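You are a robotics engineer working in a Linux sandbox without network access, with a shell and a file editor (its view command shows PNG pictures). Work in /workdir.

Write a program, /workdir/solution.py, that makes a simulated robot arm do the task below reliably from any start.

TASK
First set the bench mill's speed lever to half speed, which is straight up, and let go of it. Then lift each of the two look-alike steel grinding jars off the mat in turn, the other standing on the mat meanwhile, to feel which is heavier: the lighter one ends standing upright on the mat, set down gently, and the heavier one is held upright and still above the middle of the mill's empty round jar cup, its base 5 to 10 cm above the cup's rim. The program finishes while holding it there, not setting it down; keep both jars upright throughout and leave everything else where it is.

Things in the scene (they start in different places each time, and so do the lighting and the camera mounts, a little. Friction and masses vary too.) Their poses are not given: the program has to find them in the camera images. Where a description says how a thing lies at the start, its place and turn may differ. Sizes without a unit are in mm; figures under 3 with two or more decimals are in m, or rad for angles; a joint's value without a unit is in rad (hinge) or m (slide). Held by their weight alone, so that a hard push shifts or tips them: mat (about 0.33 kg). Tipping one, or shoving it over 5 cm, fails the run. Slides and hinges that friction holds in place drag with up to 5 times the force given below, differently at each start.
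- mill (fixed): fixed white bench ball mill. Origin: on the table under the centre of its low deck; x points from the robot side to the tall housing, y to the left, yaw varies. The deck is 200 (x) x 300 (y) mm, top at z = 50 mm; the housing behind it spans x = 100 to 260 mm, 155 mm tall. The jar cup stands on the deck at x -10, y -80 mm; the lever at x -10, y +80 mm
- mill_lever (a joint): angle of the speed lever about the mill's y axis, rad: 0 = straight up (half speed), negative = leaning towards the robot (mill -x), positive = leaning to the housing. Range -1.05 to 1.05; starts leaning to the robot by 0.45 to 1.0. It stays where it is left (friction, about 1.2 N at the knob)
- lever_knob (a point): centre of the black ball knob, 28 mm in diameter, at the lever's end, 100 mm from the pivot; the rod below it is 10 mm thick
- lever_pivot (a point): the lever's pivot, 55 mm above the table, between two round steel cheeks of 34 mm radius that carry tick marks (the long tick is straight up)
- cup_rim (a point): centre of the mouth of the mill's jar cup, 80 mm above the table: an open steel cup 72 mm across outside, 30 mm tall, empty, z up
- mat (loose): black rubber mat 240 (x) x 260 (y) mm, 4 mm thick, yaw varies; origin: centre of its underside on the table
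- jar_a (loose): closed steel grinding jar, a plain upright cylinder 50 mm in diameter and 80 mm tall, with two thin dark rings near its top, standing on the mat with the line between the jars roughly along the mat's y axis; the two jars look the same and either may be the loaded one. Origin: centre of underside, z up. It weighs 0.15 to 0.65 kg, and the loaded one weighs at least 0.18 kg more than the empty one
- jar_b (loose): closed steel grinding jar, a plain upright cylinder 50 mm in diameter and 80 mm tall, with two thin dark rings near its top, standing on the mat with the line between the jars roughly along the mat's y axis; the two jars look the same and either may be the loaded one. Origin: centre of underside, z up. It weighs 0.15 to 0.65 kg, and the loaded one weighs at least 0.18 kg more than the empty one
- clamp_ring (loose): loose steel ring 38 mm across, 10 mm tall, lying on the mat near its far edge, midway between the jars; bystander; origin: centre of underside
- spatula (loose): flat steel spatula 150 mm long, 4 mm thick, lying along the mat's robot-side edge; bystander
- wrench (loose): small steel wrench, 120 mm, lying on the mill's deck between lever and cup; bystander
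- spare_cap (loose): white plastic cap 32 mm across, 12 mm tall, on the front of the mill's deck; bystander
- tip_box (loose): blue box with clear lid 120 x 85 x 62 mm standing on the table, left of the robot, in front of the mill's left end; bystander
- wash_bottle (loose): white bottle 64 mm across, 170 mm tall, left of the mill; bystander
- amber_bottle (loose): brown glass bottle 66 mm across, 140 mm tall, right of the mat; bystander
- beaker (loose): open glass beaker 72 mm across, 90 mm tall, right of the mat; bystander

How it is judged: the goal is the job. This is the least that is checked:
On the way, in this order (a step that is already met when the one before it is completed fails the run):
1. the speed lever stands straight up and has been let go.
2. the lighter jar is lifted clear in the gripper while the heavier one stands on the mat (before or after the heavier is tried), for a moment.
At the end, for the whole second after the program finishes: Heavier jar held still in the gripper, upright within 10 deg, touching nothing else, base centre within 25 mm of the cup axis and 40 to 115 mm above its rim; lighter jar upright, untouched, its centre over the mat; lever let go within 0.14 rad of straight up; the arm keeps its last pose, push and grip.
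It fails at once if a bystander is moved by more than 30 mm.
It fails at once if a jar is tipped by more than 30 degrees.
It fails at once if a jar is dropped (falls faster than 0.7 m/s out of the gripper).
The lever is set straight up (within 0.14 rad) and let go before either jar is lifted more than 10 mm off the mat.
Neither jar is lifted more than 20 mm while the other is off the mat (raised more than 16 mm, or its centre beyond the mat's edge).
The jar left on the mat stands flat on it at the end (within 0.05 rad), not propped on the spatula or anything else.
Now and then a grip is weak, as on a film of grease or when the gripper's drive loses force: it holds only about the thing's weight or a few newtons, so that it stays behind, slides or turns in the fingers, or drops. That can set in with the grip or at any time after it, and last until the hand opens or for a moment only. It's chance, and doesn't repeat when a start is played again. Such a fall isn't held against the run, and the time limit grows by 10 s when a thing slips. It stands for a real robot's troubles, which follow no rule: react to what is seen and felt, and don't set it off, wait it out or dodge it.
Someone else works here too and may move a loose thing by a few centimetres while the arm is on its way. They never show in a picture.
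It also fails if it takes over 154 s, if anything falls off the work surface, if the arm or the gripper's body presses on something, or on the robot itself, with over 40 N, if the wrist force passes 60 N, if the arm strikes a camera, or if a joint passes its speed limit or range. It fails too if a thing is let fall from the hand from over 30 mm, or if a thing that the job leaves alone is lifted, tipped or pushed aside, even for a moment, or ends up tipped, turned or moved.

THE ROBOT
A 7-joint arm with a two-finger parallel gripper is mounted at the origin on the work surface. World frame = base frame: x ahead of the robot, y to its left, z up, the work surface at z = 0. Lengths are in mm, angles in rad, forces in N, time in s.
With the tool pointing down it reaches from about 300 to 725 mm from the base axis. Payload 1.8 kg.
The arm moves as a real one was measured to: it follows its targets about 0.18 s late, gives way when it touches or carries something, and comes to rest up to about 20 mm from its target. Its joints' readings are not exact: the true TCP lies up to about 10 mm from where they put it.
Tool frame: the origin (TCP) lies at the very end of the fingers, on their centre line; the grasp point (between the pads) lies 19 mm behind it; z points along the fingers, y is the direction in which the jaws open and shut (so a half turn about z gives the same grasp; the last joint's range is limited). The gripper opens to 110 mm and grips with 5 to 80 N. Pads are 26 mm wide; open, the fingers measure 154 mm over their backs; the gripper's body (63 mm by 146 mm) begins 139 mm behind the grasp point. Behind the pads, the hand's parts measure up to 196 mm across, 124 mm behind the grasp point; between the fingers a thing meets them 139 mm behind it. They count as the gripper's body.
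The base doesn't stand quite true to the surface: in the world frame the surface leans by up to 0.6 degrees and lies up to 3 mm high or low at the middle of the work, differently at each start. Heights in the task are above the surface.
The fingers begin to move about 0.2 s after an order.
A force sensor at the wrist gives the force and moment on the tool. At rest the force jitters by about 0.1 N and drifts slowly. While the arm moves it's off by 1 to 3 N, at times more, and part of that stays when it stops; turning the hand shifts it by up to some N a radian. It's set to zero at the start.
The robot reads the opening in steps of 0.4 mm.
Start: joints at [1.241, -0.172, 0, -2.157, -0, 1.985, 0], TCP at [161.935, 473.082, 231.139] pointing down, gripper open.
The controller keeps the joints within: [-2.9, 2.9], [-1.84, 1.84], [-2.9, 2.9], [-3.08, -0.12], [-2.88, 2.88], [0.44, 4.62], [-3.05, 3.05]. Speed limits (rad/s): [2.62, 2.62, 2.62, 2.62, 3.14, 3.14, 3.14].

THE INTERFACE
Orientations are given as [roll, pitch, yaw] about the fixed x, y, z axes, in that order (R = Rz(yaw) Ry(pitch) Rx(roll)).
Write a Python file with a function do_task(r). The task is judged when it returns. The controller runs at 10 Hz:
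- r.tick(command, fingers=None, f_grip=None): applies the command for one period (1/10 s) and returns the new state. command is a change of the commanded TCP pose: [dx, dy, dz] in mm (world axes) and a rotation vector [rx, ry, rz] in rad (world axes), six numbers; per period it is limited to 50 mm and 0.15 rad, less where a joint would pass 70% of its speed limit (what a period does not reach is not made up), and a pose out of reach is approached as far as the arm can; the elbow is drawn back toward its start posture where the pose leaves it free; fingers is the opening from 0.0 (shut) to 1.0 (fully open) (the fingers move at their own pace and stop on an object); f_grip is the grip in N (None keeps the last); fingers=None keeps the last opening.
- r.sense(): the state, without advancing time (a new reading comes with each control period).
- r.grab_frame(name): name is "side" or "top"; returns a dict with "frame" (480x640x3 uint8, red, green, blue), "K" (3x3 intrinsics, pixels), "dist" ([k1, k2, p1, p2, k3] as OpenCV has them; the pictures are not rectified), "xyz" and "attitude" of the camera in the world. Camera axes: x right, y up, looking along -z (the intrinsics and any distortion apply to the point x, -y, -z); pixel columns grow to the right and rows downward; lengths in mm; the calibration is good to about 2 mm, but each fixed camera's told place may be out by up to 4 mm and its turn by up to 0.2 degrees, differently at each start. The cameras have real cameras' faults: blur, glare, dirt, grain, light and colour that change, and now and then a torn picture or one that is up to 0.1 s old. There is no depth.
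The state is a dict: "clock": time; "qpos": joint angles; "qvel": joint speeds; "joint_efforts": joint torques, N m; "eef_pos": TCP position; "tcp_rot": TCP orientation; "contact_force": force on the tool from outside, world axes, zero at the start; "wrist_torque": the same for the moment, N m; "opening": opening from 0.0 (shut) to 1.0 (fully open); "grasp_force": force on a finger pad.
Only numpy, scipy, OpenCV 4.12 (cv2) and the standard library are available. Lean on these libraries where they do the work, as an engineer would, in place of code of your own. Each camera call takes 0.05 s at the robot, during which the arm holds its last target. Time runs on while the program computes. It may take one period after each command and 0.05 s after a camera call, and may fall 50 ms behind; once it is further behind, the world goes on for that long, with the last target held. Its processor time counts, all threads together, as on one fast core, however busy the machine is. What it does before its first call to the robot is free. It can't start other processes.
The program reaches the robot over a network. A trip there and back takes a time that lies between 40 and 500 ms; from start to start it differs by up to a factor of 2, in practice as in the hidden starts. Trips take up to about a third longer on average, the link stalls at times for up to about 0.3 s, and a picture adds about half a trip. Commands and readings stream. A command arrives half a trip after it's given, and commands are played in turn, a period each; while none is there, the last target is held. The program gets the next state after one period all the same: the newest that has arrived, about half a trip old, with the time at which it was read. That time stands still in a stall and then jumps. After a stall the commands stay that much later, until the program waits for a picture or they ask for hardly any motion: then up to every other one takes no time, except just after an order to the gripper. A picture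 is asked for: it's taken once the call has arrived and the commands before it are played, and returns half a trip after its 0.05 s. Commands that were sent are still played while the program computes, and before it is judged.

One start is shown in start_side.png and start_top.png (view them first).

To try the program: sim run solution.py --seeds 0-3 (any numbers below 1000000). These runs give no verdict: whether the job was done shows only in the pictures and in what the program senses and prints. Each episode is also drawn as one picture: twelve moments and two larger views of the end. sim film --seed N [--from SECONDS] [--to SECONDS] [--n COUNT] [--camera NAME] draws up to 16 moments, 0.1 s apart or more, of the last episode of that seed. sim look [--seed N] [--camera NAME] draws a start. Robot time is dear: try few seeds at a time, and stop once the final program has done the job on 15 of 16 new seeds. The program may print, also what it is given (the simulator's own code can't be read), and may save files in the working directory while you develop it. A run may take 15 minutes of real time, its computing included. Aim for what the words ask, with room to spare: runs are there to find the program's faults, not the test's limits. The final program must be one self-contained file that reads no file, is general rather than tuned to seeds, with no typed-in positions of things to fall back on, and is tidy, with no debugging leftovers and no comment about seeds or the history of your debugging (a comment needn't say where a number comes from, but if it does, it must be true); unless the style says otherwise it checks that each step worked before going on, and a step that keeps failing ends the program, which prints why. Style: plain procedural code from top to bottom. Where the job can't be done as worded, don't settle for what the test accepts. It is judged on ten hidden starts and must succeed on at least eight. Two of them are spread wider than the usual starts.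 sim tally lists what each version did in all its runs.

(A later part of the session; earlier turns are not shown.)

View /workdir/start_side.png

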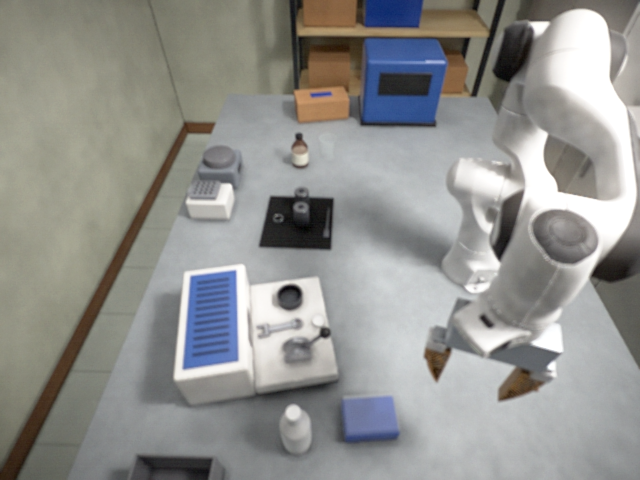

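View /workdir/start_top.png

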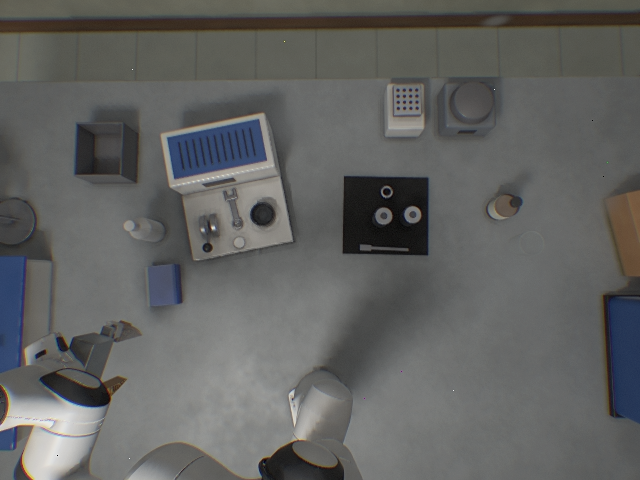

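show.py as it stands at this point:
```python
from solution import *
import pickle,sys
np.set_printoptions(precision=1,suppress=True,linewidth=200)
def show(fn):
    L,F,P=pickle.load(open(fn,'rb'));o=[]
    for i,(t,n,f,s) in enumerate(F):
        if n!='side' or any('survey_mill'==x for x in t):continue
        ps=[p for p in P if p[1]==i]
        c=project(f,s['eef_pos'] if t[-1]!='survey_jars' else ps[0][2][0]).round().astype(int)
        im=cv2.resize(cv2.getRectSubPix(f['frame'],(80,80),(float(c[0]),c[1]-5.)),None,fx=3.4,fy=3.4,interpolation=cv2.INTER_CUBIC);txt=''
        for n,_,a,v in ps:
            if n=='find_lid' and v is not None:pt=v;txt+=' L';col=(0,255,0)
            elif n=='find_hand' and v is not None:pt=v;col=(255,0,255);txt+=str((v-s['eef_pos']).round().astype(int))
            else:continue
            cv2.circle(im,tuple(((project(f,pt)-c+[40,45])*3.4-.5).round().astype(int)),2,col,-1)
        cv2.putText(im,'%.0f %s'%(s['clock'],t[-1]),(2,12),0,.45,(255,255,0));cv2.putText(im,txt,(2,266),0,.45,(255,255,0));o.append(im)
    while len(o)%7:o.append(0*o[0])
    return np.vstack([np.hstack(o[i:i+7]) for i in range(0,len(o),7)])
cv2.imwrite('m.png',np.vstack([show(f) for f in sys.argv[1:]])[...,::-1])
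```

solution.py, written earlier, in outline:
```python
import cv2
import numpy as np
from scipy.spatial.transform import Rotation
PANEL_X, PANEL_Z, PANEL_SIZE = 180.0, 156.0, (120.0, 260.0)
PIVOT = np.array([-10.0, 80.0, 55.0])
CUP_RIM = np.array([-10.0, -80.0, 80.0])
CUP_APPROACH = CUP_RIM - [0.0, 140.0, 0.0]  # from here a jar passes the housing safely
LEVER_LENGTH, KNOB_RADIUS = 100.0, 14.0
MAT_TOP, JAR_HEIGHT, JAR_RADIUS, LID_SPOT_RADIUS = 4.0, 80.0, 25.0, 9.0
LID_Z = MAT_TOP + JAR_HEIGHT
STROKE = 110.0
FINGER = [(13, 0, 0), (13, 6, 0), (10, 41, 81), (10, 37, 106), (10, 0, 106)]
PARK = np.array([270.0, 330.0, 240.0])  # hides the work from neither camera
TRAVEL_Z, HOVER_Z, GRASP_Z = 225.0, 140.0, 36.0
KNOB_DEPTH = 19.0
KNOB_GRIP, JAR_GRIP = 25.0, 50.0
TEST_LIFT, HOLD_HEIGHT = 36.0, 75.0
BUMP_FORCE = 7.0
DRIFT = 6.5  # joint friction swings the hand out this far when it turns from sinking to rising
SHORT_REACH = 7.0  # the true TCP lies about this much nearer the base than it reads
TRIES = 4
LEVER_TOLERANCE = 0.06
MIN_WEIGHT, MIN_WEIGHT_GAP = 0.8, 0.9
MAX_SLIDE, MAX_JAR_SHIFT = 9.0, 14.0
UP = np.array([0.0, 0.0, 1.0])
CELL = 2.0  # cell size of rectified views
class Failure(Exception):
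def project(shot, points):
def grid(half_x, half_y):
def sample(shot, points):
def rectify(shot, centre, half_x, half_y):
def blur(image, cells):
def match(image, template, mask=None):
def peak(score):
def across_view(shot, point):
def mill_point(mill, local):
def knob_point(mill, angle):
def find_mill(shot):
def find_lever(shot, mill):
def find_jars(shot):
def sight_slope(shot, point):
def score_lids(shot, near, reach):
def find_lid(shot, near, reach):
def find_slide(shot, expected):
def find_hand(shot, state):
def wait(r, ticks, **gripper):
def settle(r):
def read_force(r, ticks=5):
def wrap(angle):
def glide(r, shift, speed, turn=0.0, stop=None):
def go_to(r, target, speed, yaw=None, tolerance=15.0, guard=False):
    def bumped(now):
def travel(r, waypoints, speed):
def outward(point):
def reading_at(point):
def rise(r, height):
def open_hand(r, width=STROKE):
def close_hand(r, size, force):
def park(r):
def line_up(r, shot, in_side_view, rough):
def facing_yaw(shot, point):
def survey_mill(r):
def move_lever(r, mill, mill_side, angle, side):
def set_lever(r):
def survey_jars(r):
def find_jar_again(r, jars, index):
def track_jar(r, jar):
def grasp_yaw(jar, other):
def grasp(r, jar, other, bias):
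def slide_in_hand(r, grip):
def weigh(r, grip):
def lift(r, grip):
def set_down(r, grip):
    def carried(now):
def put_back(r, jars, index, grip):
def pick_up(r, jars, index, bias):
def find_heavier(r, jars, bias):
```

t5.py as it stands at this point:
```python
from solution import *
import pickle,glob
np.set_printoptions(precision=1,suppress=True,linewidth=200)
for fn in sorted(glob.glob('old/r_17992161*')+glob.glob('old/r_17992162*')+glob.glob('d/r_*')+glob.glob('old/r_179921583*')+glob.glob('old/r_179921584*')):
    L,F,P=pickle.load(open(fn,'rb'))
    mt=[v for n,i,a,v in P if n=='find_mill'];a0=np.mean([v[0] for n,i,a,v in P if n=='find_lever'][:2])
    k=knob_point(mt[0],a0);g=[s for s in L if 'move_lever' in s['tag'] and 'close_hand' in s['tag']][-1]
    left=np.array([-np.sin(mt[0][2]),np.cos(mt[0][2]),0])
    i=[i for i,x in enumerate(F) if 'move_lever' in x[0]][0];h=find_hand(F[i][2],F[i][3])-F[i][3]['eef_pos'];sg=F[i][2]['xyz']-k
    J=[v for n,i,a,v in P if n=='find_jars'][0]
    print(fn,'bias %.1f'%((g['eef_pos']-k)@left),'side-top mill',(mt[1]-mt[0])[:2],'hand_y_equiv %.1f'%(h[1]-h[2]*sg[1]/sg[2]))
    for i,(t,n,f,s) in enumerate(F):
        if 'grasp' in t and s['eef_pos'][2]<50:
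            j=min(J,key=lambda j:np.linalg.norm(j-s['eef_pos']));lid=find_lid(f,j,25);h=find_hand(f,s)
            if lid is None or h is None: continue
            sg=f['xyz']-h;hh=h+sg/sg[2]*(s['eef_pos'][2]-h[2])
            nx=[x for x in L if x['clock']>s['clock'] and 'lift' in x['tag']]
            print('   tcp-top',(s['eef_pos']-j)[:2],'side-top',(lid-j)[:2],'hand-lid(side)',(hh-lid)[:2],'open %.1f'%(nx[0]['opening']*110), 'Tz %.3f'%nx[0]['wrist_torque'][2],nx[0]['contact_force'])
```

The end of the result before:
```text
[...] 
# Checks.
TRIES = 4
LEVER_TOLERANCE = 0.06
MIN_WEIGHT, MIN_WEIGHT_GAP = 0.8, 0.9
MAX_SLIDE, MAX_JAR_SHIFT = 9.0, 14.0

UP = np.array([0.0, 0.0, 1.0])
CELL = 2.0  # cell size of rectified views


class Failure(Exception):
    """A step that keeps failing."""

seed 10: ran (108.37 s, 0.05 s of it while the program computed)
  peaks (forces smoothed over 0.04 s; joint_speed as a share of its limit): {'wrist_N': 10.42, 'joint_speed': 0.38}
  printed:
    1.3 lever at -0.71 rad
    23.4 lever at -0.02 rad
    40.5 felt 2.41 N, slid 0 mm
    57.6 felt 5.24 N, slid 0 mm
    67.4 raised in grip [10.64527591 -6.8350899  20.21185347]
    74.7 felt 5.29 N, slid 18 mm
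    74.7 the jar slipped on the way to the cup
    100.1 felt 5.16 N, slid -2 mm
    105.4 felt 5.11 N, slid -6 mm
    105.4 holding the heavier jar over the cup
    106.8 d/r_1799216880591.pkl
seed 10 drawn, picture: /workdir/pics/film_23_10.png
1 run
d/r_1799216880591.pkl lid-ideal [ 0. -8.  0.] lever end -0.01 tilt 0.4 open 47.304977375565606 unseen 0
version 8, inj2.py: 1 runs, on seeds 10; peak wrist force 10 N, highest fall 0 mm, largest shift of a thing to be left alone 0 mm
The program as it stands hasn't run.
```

```bash
cd /workdir; mv d/r_* old/; cat solution.py wrap.txt > dev.py; sim run dev.py --seeds 100-107 | grep -v -e drawn -e printed; python3 fin.py d/r_*; sim tally | tail -2
```

View /workdir/m.png

```text
seed 100: ran (86.4 s, 0.21 s of it while the program computed)
  peaks (forces smoothed over 0.04 s; joint_speed as a share of its limit): {'wrist_N': 7.58, 'joint_speed': 0.38}
    1.0 lever at -0.60 rad
    23.4 lever at -0.02 rad
    39.7 felt 5.21 N, slid 0 mm
    58.9 felt 1.86 N, slid 2 mm
    76.2 felt 5.03 N, slid -1 mm
    83.8 felt 5.03 N, slid -9 mm
    83.8 holding the heavier jar over the cup
    84.9 d/r_1799217007601.pkl
seed 101: ran (84.58 s, 0.12 s of it while the program computed)
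  peaks (forces smoothed over 0.04 s; joint_speed as a share of its limit): {'wrist_N': 8.28, 'joint_speed': 0.37}
    1.0 lever at -0.91 rad
    26.1 lever at 0.01 rad
    41.3 felt 4.73 N, slid 2 mm
    59.5 felt 2.04 N, slid 2 mm
    76.1 felt 4.55 N, lid not seen
    82.1 felt 4.52 N, slid 0 mm
    82.1 holding the heavier jar over the cup
    83.1 d/r_1799216998081.pkl
seed 102: ran (64.96 s, 0.11 s of it while the program computed)
  peaks (forces smoothed over 0.04 s; joint_speed as a share of its limit): {'wrist_N': 7.61, 'joint_speed': 0.4}
    0.9 lever at -0.83 rad
    25.2 lever at 0.02 rad
    40.1 felt 2.18 N, slid 1 mm
    57.4 felt 5.21 N, slid 0 mm
    62.5 felt 5.21 N, lid not seen
    62.5 holding the heavier jar over the cup
    63.5 d/r_1799216975227.pkl
seed 103: ran (69.2 s, 0.06 s of it while the program computed)
  peaks (forces smoothed over 0.04 s; joint_speed as a share of its limit): {'wrist_N': 8.57, 'joint_speed': 0.48}
    1.4 lever at -0.87 rad
    25.5 lever at 0.01 rad
    42.6 felt 2.56 N, slid 2 mm
    60.8 felt 6.09 N, slid -2 mm
    66.0 felt 5.90 N, slid 0 mm
    66.0 holding the heavier jar over the cup
    67.6 d/r_1799216977038.pkl
seed 104: ran (89.3 s, 0.18 s of it while the program computed)
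  peaks (forces smoothed over 0.04 s; joint_speed as a share of its limit): {'wrist_N': 7.51, 'joint_speed': 0.38}
    1.2 lever at -0.70 rad
    22.8 lever at -0.00 rad
    39.0 felt 5.12 N, slid 2 mm
    59.4 felt 2.36 N, slid 2 mm
    79.3 felt 5.18 N, slid -0 mm
    86.4 felt 4.82 N, slid -5 mm
    86.4 holding the heavier jar over the cup
    87.8 d/r_1799217079074.pkl
seed 105: ran (8.9 s, 0.05 s of it while the program computed)
  peaks (forces smoothed over 0.04 s; joint_speed as a share of its limit): {'wrist_N': 0.05, 'joint_speed': 0.0}
    6.4 giving up: the mill and its lever cannot be made out
    7.4 d/r_1799216994808.pkl
seed 106: ran (84.4 s, 0.13 s of it while the program computed)
  peaks (forces smoothed over 0.04 s; joint_speed as a share of its limit): {'wrist_N': 7.34, 'joint_speed': 0.39}
    1.0 lever at -0.50 rad
    22.9 lever at 0.00 rad
    39.7 felt 4.91 N, slid 0 mm
    59.5 felt 2.57 N, slid -1 mm
    77.2 felt 4.74 N, slid -1 mm
    81.8 felt 4.68 N, slid -1 mm
    81.8 holding the heavier jar over the cup
    82.9 d/r_1799217088628.pkl
seed 107: ran (85.19 s, 0.05 s of it while the program computed)
  peaks (forces smoothed over 0.04 s; joint_speed as a share of its limit): {'wrist_N': 7.74, 'joint_speed': 0.4}
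    1.0 lever at -0.71 rad
    25.5 lever at 0.03 rad
    40.3 felt 5.37 N, slid 1 mm
    59.6 felt 2.06 N, slid 0 mm
    77.4 felt 5.13 N, slid 1 mm
    82.7 felt 5.02 N, slid 2 mm
    82.7 holding the heavier jar over the cup
    83.7 d/r_1799217094894.pkl
8 run
d/r_1799216975227.pkl lid-ideal [24. 14.  0.] lever end -0.01 tilt 0.3 open 47.304977375565606 unseen 2
d/r_1799216977038.pkl lid-ideal [-2.  0.  0.] lever end 0.00 tilt 2.4 open 47.304977375565606 unseen 0
version 9, dev.py: 8 runs, on seeds 100-107; peak wrist force 9 N, highest fall 0 mm, largest shift of a thing to be left alone 0 mm
The program as it stands hasn't run.
Traceback (most recent call last):
  File "/workdir/fin.py", line 16, in <module>
    J=[v for n,i,a,v in P if n=='find_jars' and v is not None][0];mid=(J[0]+J[1])/2
      ~~~~~~~~~~~~~~~~~~~~~~~~~~~~~~~~~~~~~~~~~~~~~~~~~~~~~~~~^^^
IndexError: list index out of range
```

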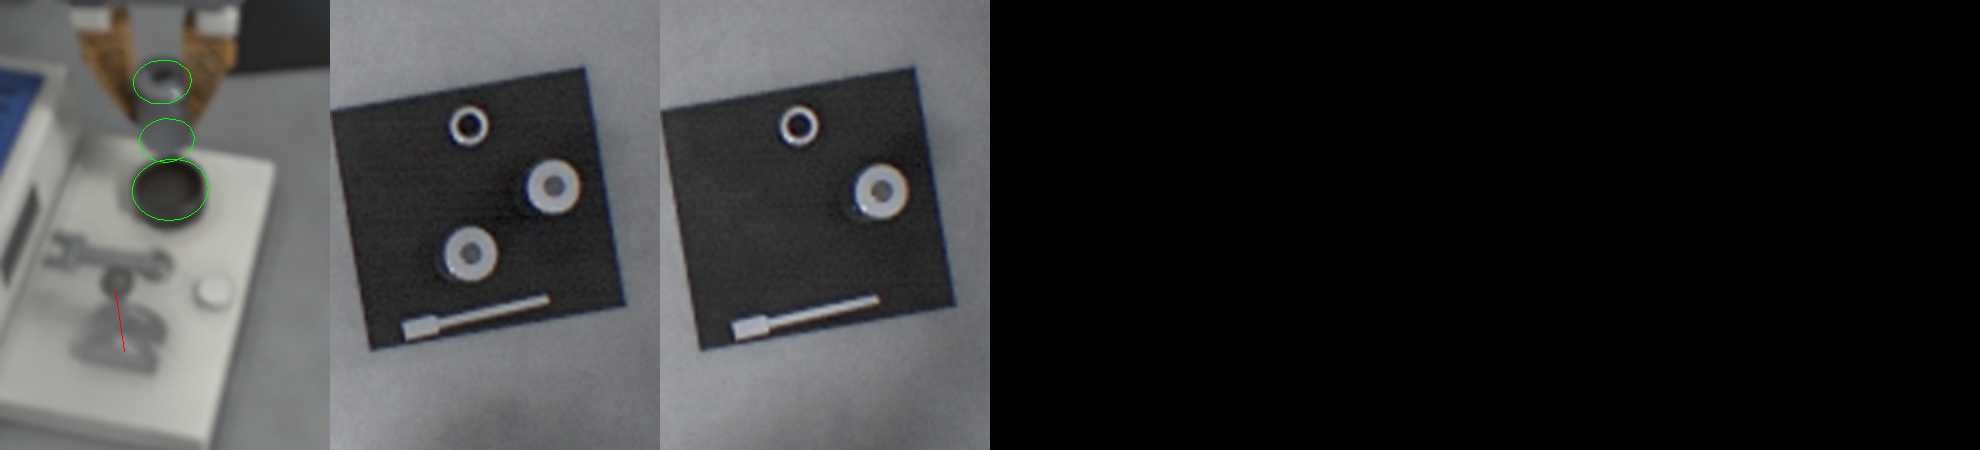

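```bash
cd /workdir; mkdir -p bad; mv d/r_1799216994808.pkl bad/; python3 - <<'E'
from solution import *
import pickle
L,F,P=pickle.load(open('bad/r_1799216994808.pkl','rb'))
for n,i,a,v in P:print(n,F[i][1],v)
cv2.imwrite('m3.png',np.hstack([F[0][2]['frame'],F[1][2]['frame']])[...,::-1])
E
python3 show.py d/r_1799216975227.pkl d/r_1799216998081.pkl; cp m.png m2.png; python3 fin.py d/r_*
```

View /workdir/m3.png

View /workdir/m2.png

View /workdir/m.png

```text
find_mill side None
find_mill side [6.35794184e+02 1.80926317e+02 2.82124686e-03]
find_mill side None
find_mill side [6.35785703e+02 1.80995252e+02 2.95510818e-03]
find_mill side None
find_mill side [6.35798455e+02 1.80888531e+02 2.97418423e-03]
find_mill side None
find_mill side [6.35775234e+02 1.80787930e+02 2.84050032e-03]
find_mill side None
find_mill side [6.35790224e+02 1.80822872e+02 2.80847726e-03]
find_mill side None
find_mill side [6.35808160e+02 1.80812923e+02 2.92094052e-03]
d/r_1799216975227.pkl lid-ideal [24. 14.  0.] lever end -0.01 tilt 0.3 open 47.304977375565606 unseen 2
d/r_1799216977038.pkl lid-ideal [-2.  0.  0.] lever end 0.00 tilt 2.4 open 47.304977375565606 unseen 0
d/r_1799216998081.pkl lid-ideal [-4. -4.  0.] lever end 0.00 tilt 1.6 open 47.304977375565606 unseen 2
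d/r_1799217007601.pkl lid-ideal [ -2. -10.   0.] lever end -0.01 tilt 2.1 open 46.253755656108595 unseen 0
d/r_1799217079074.pkl lid-ideal [ 0. -6.  0.] lever end -0.01 tilt 1.6 open 47.304977375565606 unseen 0
d/r_1799217088628.pkl lid-ideal [ 0. -6.  0.] lever end -0.01 tilt 1.9 open 47.304977375565606 unseen 0
d/r_1799217094894.pkl lid-ideal [ 6. -8.  0.] lever end 0.03 tilt 1.3 open 47.304977375565606 unseen 0
```

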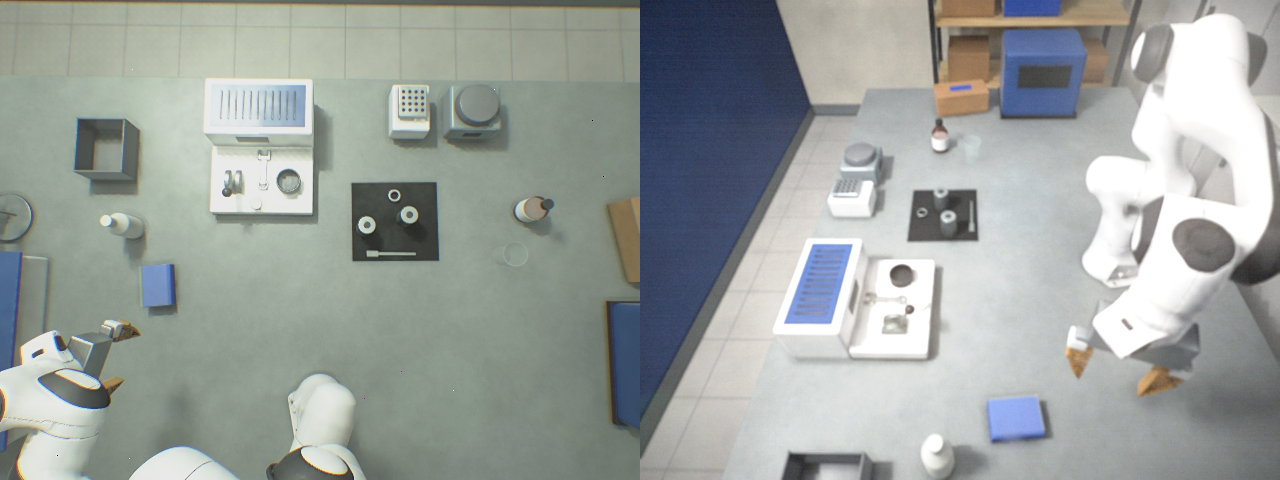

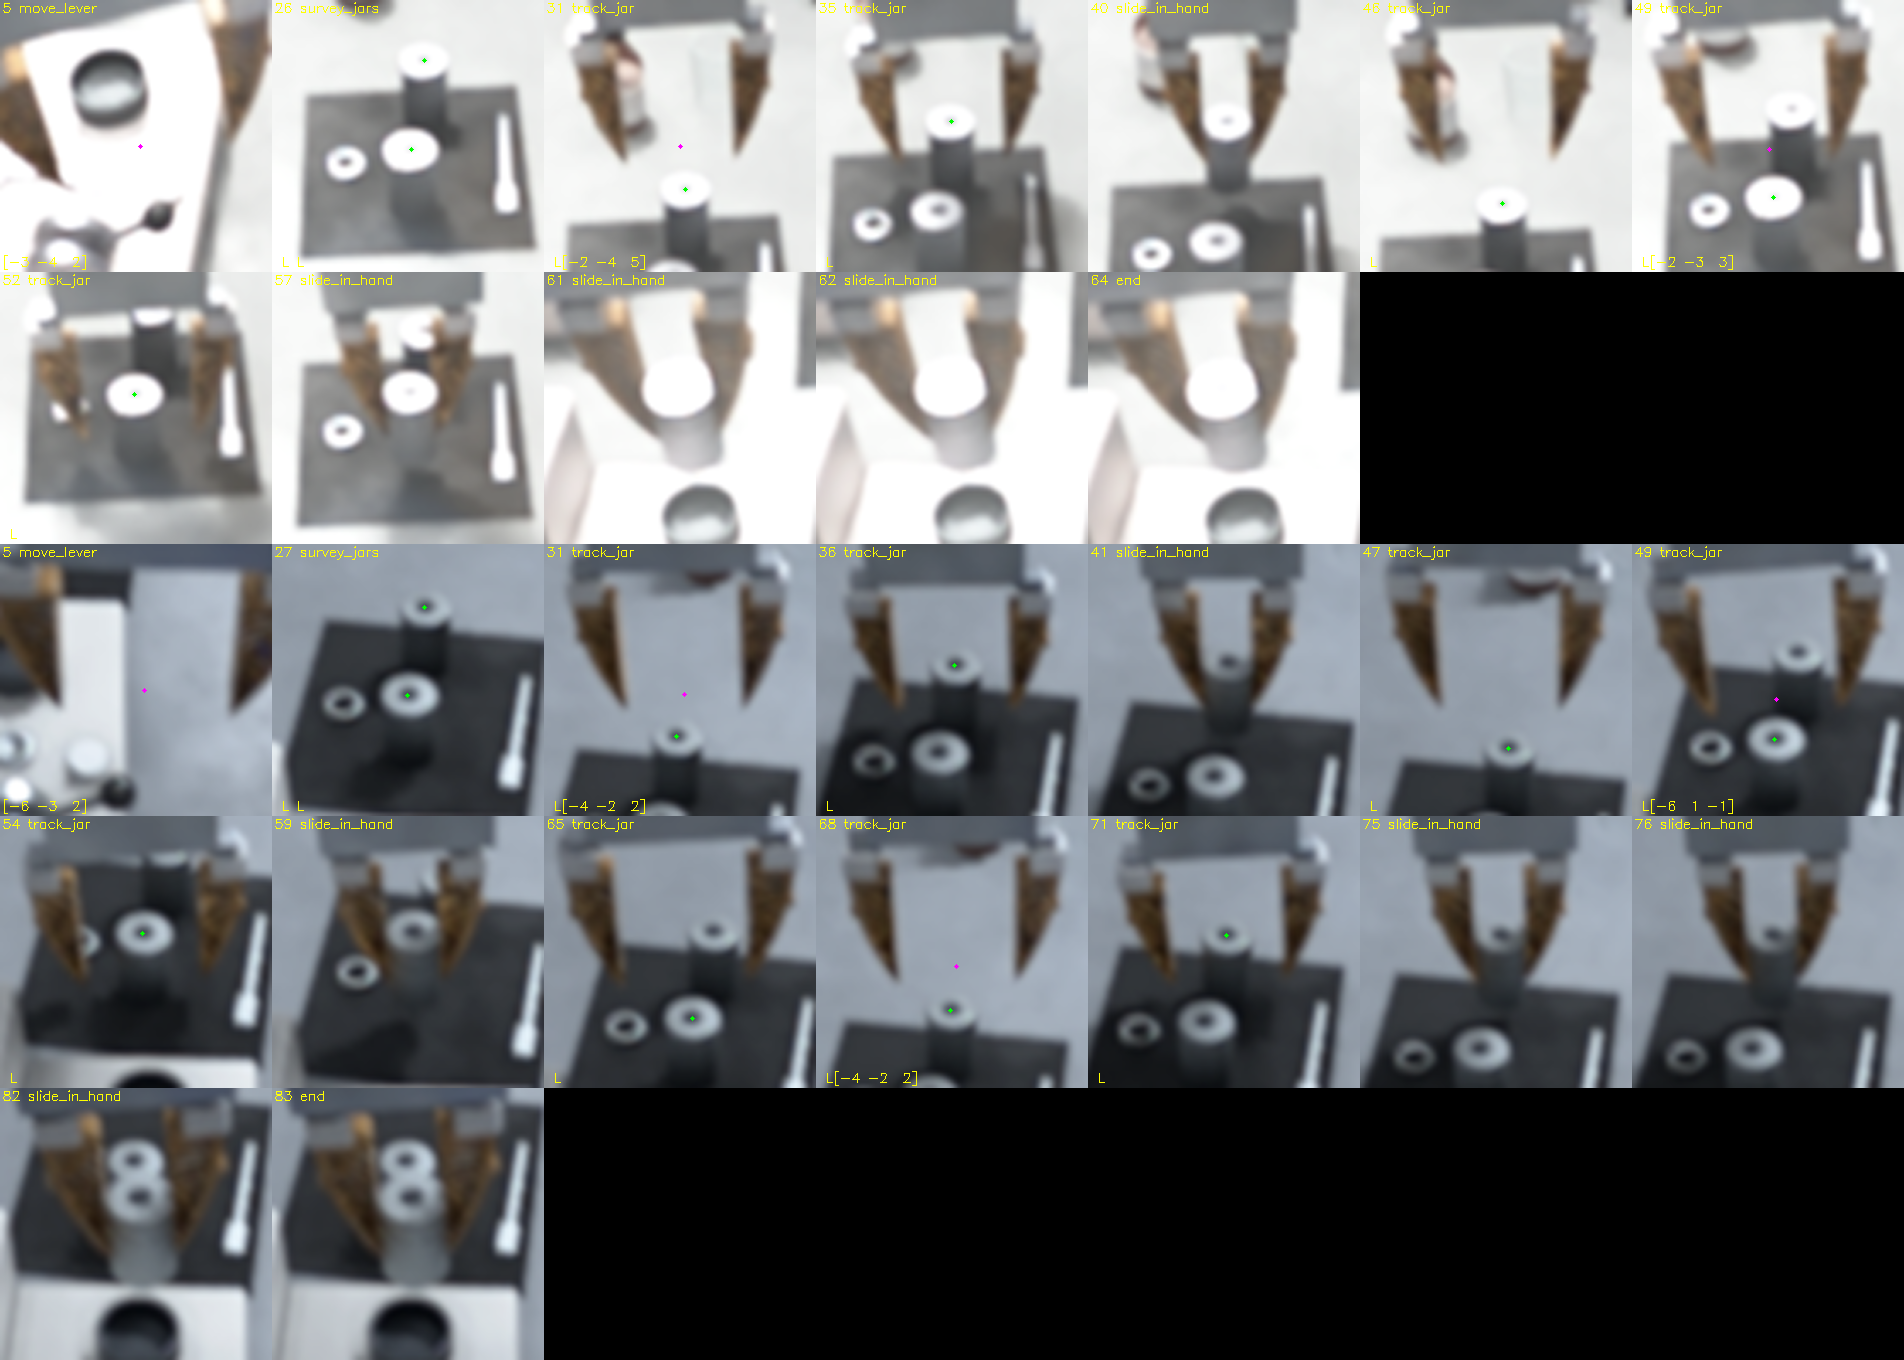

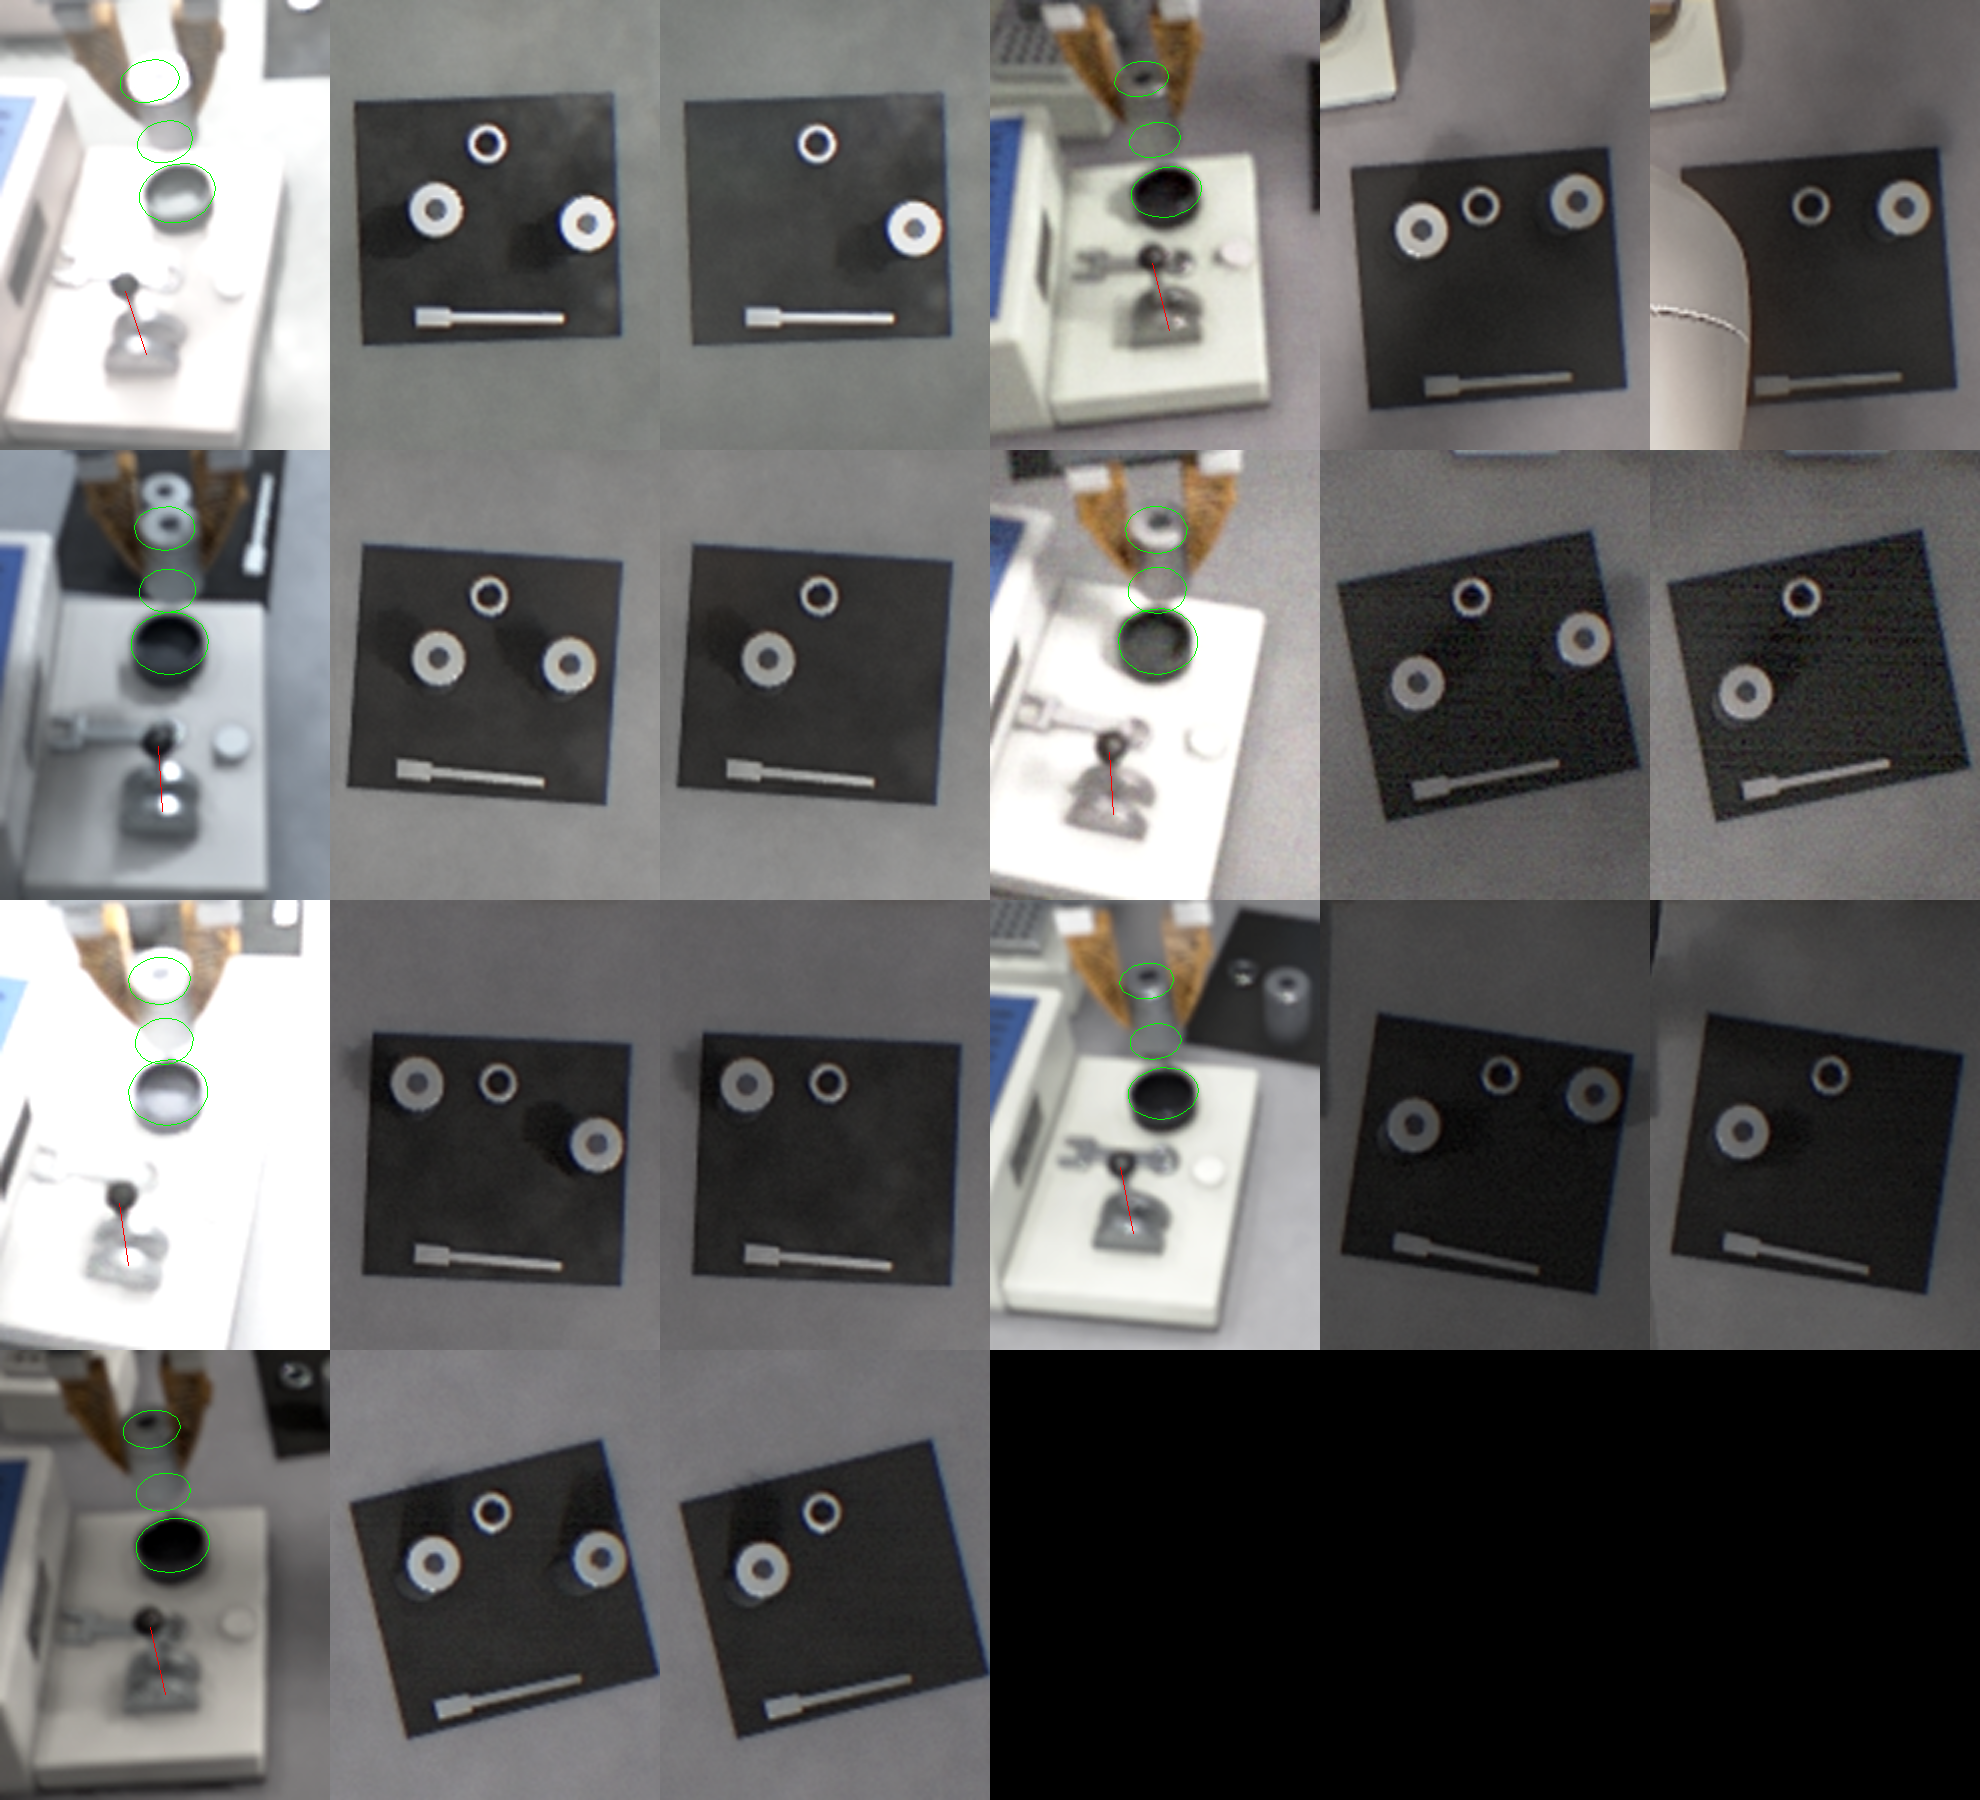

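```bash
cd /workdir; mkdir -p looks; time (for s in $(seq 200 269); do for c in top side; do p=$(sim look --seed $s --camera $c | sed 's/picture: //'); mv $p looks/${c}_$s.png; done; done); ls looks | wc -l
python3 - <<'E'
from solution import *
import pickle,glob
L,F,P=pickle.load(open('d/r_1799216977038.pkl','rb'));f=F[0][2];m=find_mill(f)
x,y=np.mgrid[-90:91,-160:161]/1.;pts=mill_point(m,np.c_[x.ravel()+180,y.ravel(),0*x.ravel()+156]).reshape(x.shape+(3,))
g=sample(f,pts)[...,1];print(g[60:120].mean(0)[::2].round().astype(int));print(g[:,159:162].mean(1)[::2].round().astype(int));print(g[:,169:172].mean(1)[::2].round().astype(int))
for n in(0,1):
    A=np.array([np.r_[pickle.load(open(q,'rb'))[1][n][2]['xyz'],pickle.load(open(q,'rb'))[1][n][2]['attitude']] for q in glob.glob('d/r_*')+glob.glob('old/r_17992161*')]);print(A.round(2))
E
```

```text
140
[ 92  92  92  91  89  85  95 128 155 173 178 176 176 175 175 163 113  78
  81  85  85  85  85  85  85  85  85  85  84  74  55  53  70  82  85  86
  86  85  84  74  54  54  72  83  85  86  86  85  84  74  55  54  74  84
  86  87  87  86  84  73  55  56  74  85  88  89  89  88  87  76  56  57
  76  86  89  90  90  89  87  75  56  59  78  88  90  92  92  91  88  75
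  56  60  80  90  92  94  94  93  91  78  59  62  82  92  94  95  94  94
  90  76  58  63  82  93  95  96  96  95  93  79  60  66  86  95  97  97
  97  97  93  78  60  68  89  98 100 100 100 100 100 100 101 101 100  94
  94 136 187 202 203 202 201 204 206 199 167 118  99 103 107 107 107]
[ 85 136 156 159 161 175 189 194 190 182 177 177 180 177 158 126  99  85
  85  86  87  88  91  89  85  83  79  70  61  61  60  60  59  59  59  60
  63  61  59  57  56  57  60  61  61  61  60  59  57  56  55  55  56  56
  57  58  57  55  55  57  60  61  60  58  57  62  71  84  89  88  91  90
  88  86  91 125 169 189 196 194 193 184 160 133 117 110 112 113 115 115
 114]
[ 85 127 160 161 165 173 183 192 191 183 178 177 176 173 164 128  91  83
  84  90  91  90  91  93  90  90  91  91  92  92  91  89  89  89  89  90
  90  91  91  90  91  92  93  93  93  94  93  92  94  92  91  93  93  93
  94  95  93  92  91  92  94  93  93  94  95  95  93  91  93  93  93  92
  89  87  96 123 162 188 193 196 194 185 162 132 115 113 114 117 118 115
 114]
[[ 3.60310e+02 -1.20500e+01  1.24897e+03  7.00000e-02  0.00000e+00
  -1.59000e+00]
 [ 3.53490e+02 -1.43100e+01  1.27358e+03  8.00000e-02 -1.00000e-02
  -1.58000e+00]
 [ 3.48970e+02 -3.98000e+00  1.23801e+03  8.00000e-02  1.00000e-02
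  -1.56000e+00]
 [ 3.84760e+02 -1.31200e+01  1.24855e+03  6.00000e-02 -0.00000e+00
  -1.56000e+00]
 [ 3.45140e+02 -2.83000e+01  1.26808e+03  1.00000e-01  2.00000e-02
  -1.60000e+00]
 [ 3.53500e+02 -2.72700e+01  1.27709e+03  1.00000e-01  1.00000e-02
  -1.59000e+00]
 [ 3.78690e+02 -2.19300e+01  1.26385e+03  7.00000e-02 -0.00000e+00
  -1.59000e+00]
 [ 3.38700e+02 -2.03200e+01  1.24982e+03  1.10000e-01  2.00000e-02
  -1.54000e+00]
 [ 3.92420e+02 -1.91200e+01  1.26063e+03  7.00000e-02  0.00000e+00
  -1.56000e+00]
 [ 3.54560e+02 -1.21800e+01  1.27238e+03  1.00000e-01  1.00000e-02
  -1.56000e+00]
 [ 3.79660e+02  8.73000e+00  1.26152e+03  7.00000e-02 -3.00000e-02
  -1.55000e+00]]
[[ 4.1642e+02  7.7803e+02  9.5409e+02  7.5000e-01  1.0000e-02 -3.1200e+00]
 [ 4.4475e+02  7.8529e+02  9.3960e+02  7.6000e-01 -2.0000e-02 -3.1100e+00]
 [ 4.3750e+02  7.8923e+02  9.3958e+02  7.8000e-01 -1.0000e-02 -3.0900e+00]
 [ 4.4188e+02  7.9726e+02  9.4983e+02  7.5000e-01  0.0000e+00 -3.1100e+00]
 [ 4.0607e+02  7.7407e+02  9.6276e+02  7.5000e-01 -0.0000e+00 -3.0600e+00]
 [ 4.4076e+02  7.8085e+02  9.5382e+02  7.5000e-01  1.0000e-02  3.1300e+00]
 [ 4.4116e+02  7.9398e+02  9.5347e+02  7.7000e-01 -0.0000e+00 -3.1100e+00]
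 [ 4.0894e+02  7.6204e+02  9.6831e+02  7.2000e-01  2.0000e-02 -3.1200e+00]
 [ 4.3851e+02  7.7314e+02  9.5822e+02  7.7000e-01 -2.0000e-02 -3.1000e+00]
 [ 4.5094e+02  7.6365e+02  9.7357e+02  7.4000e-01 -1.0000e-02  3.1400e+00]
 [ 4.4815e+02  7.7891e+02  9.7956e+02  7.5000e-01 -0.0000e+00 -3.1200e+00]]

real	5m18.949s
user	0m5.394s
sys	0m1.291s
```

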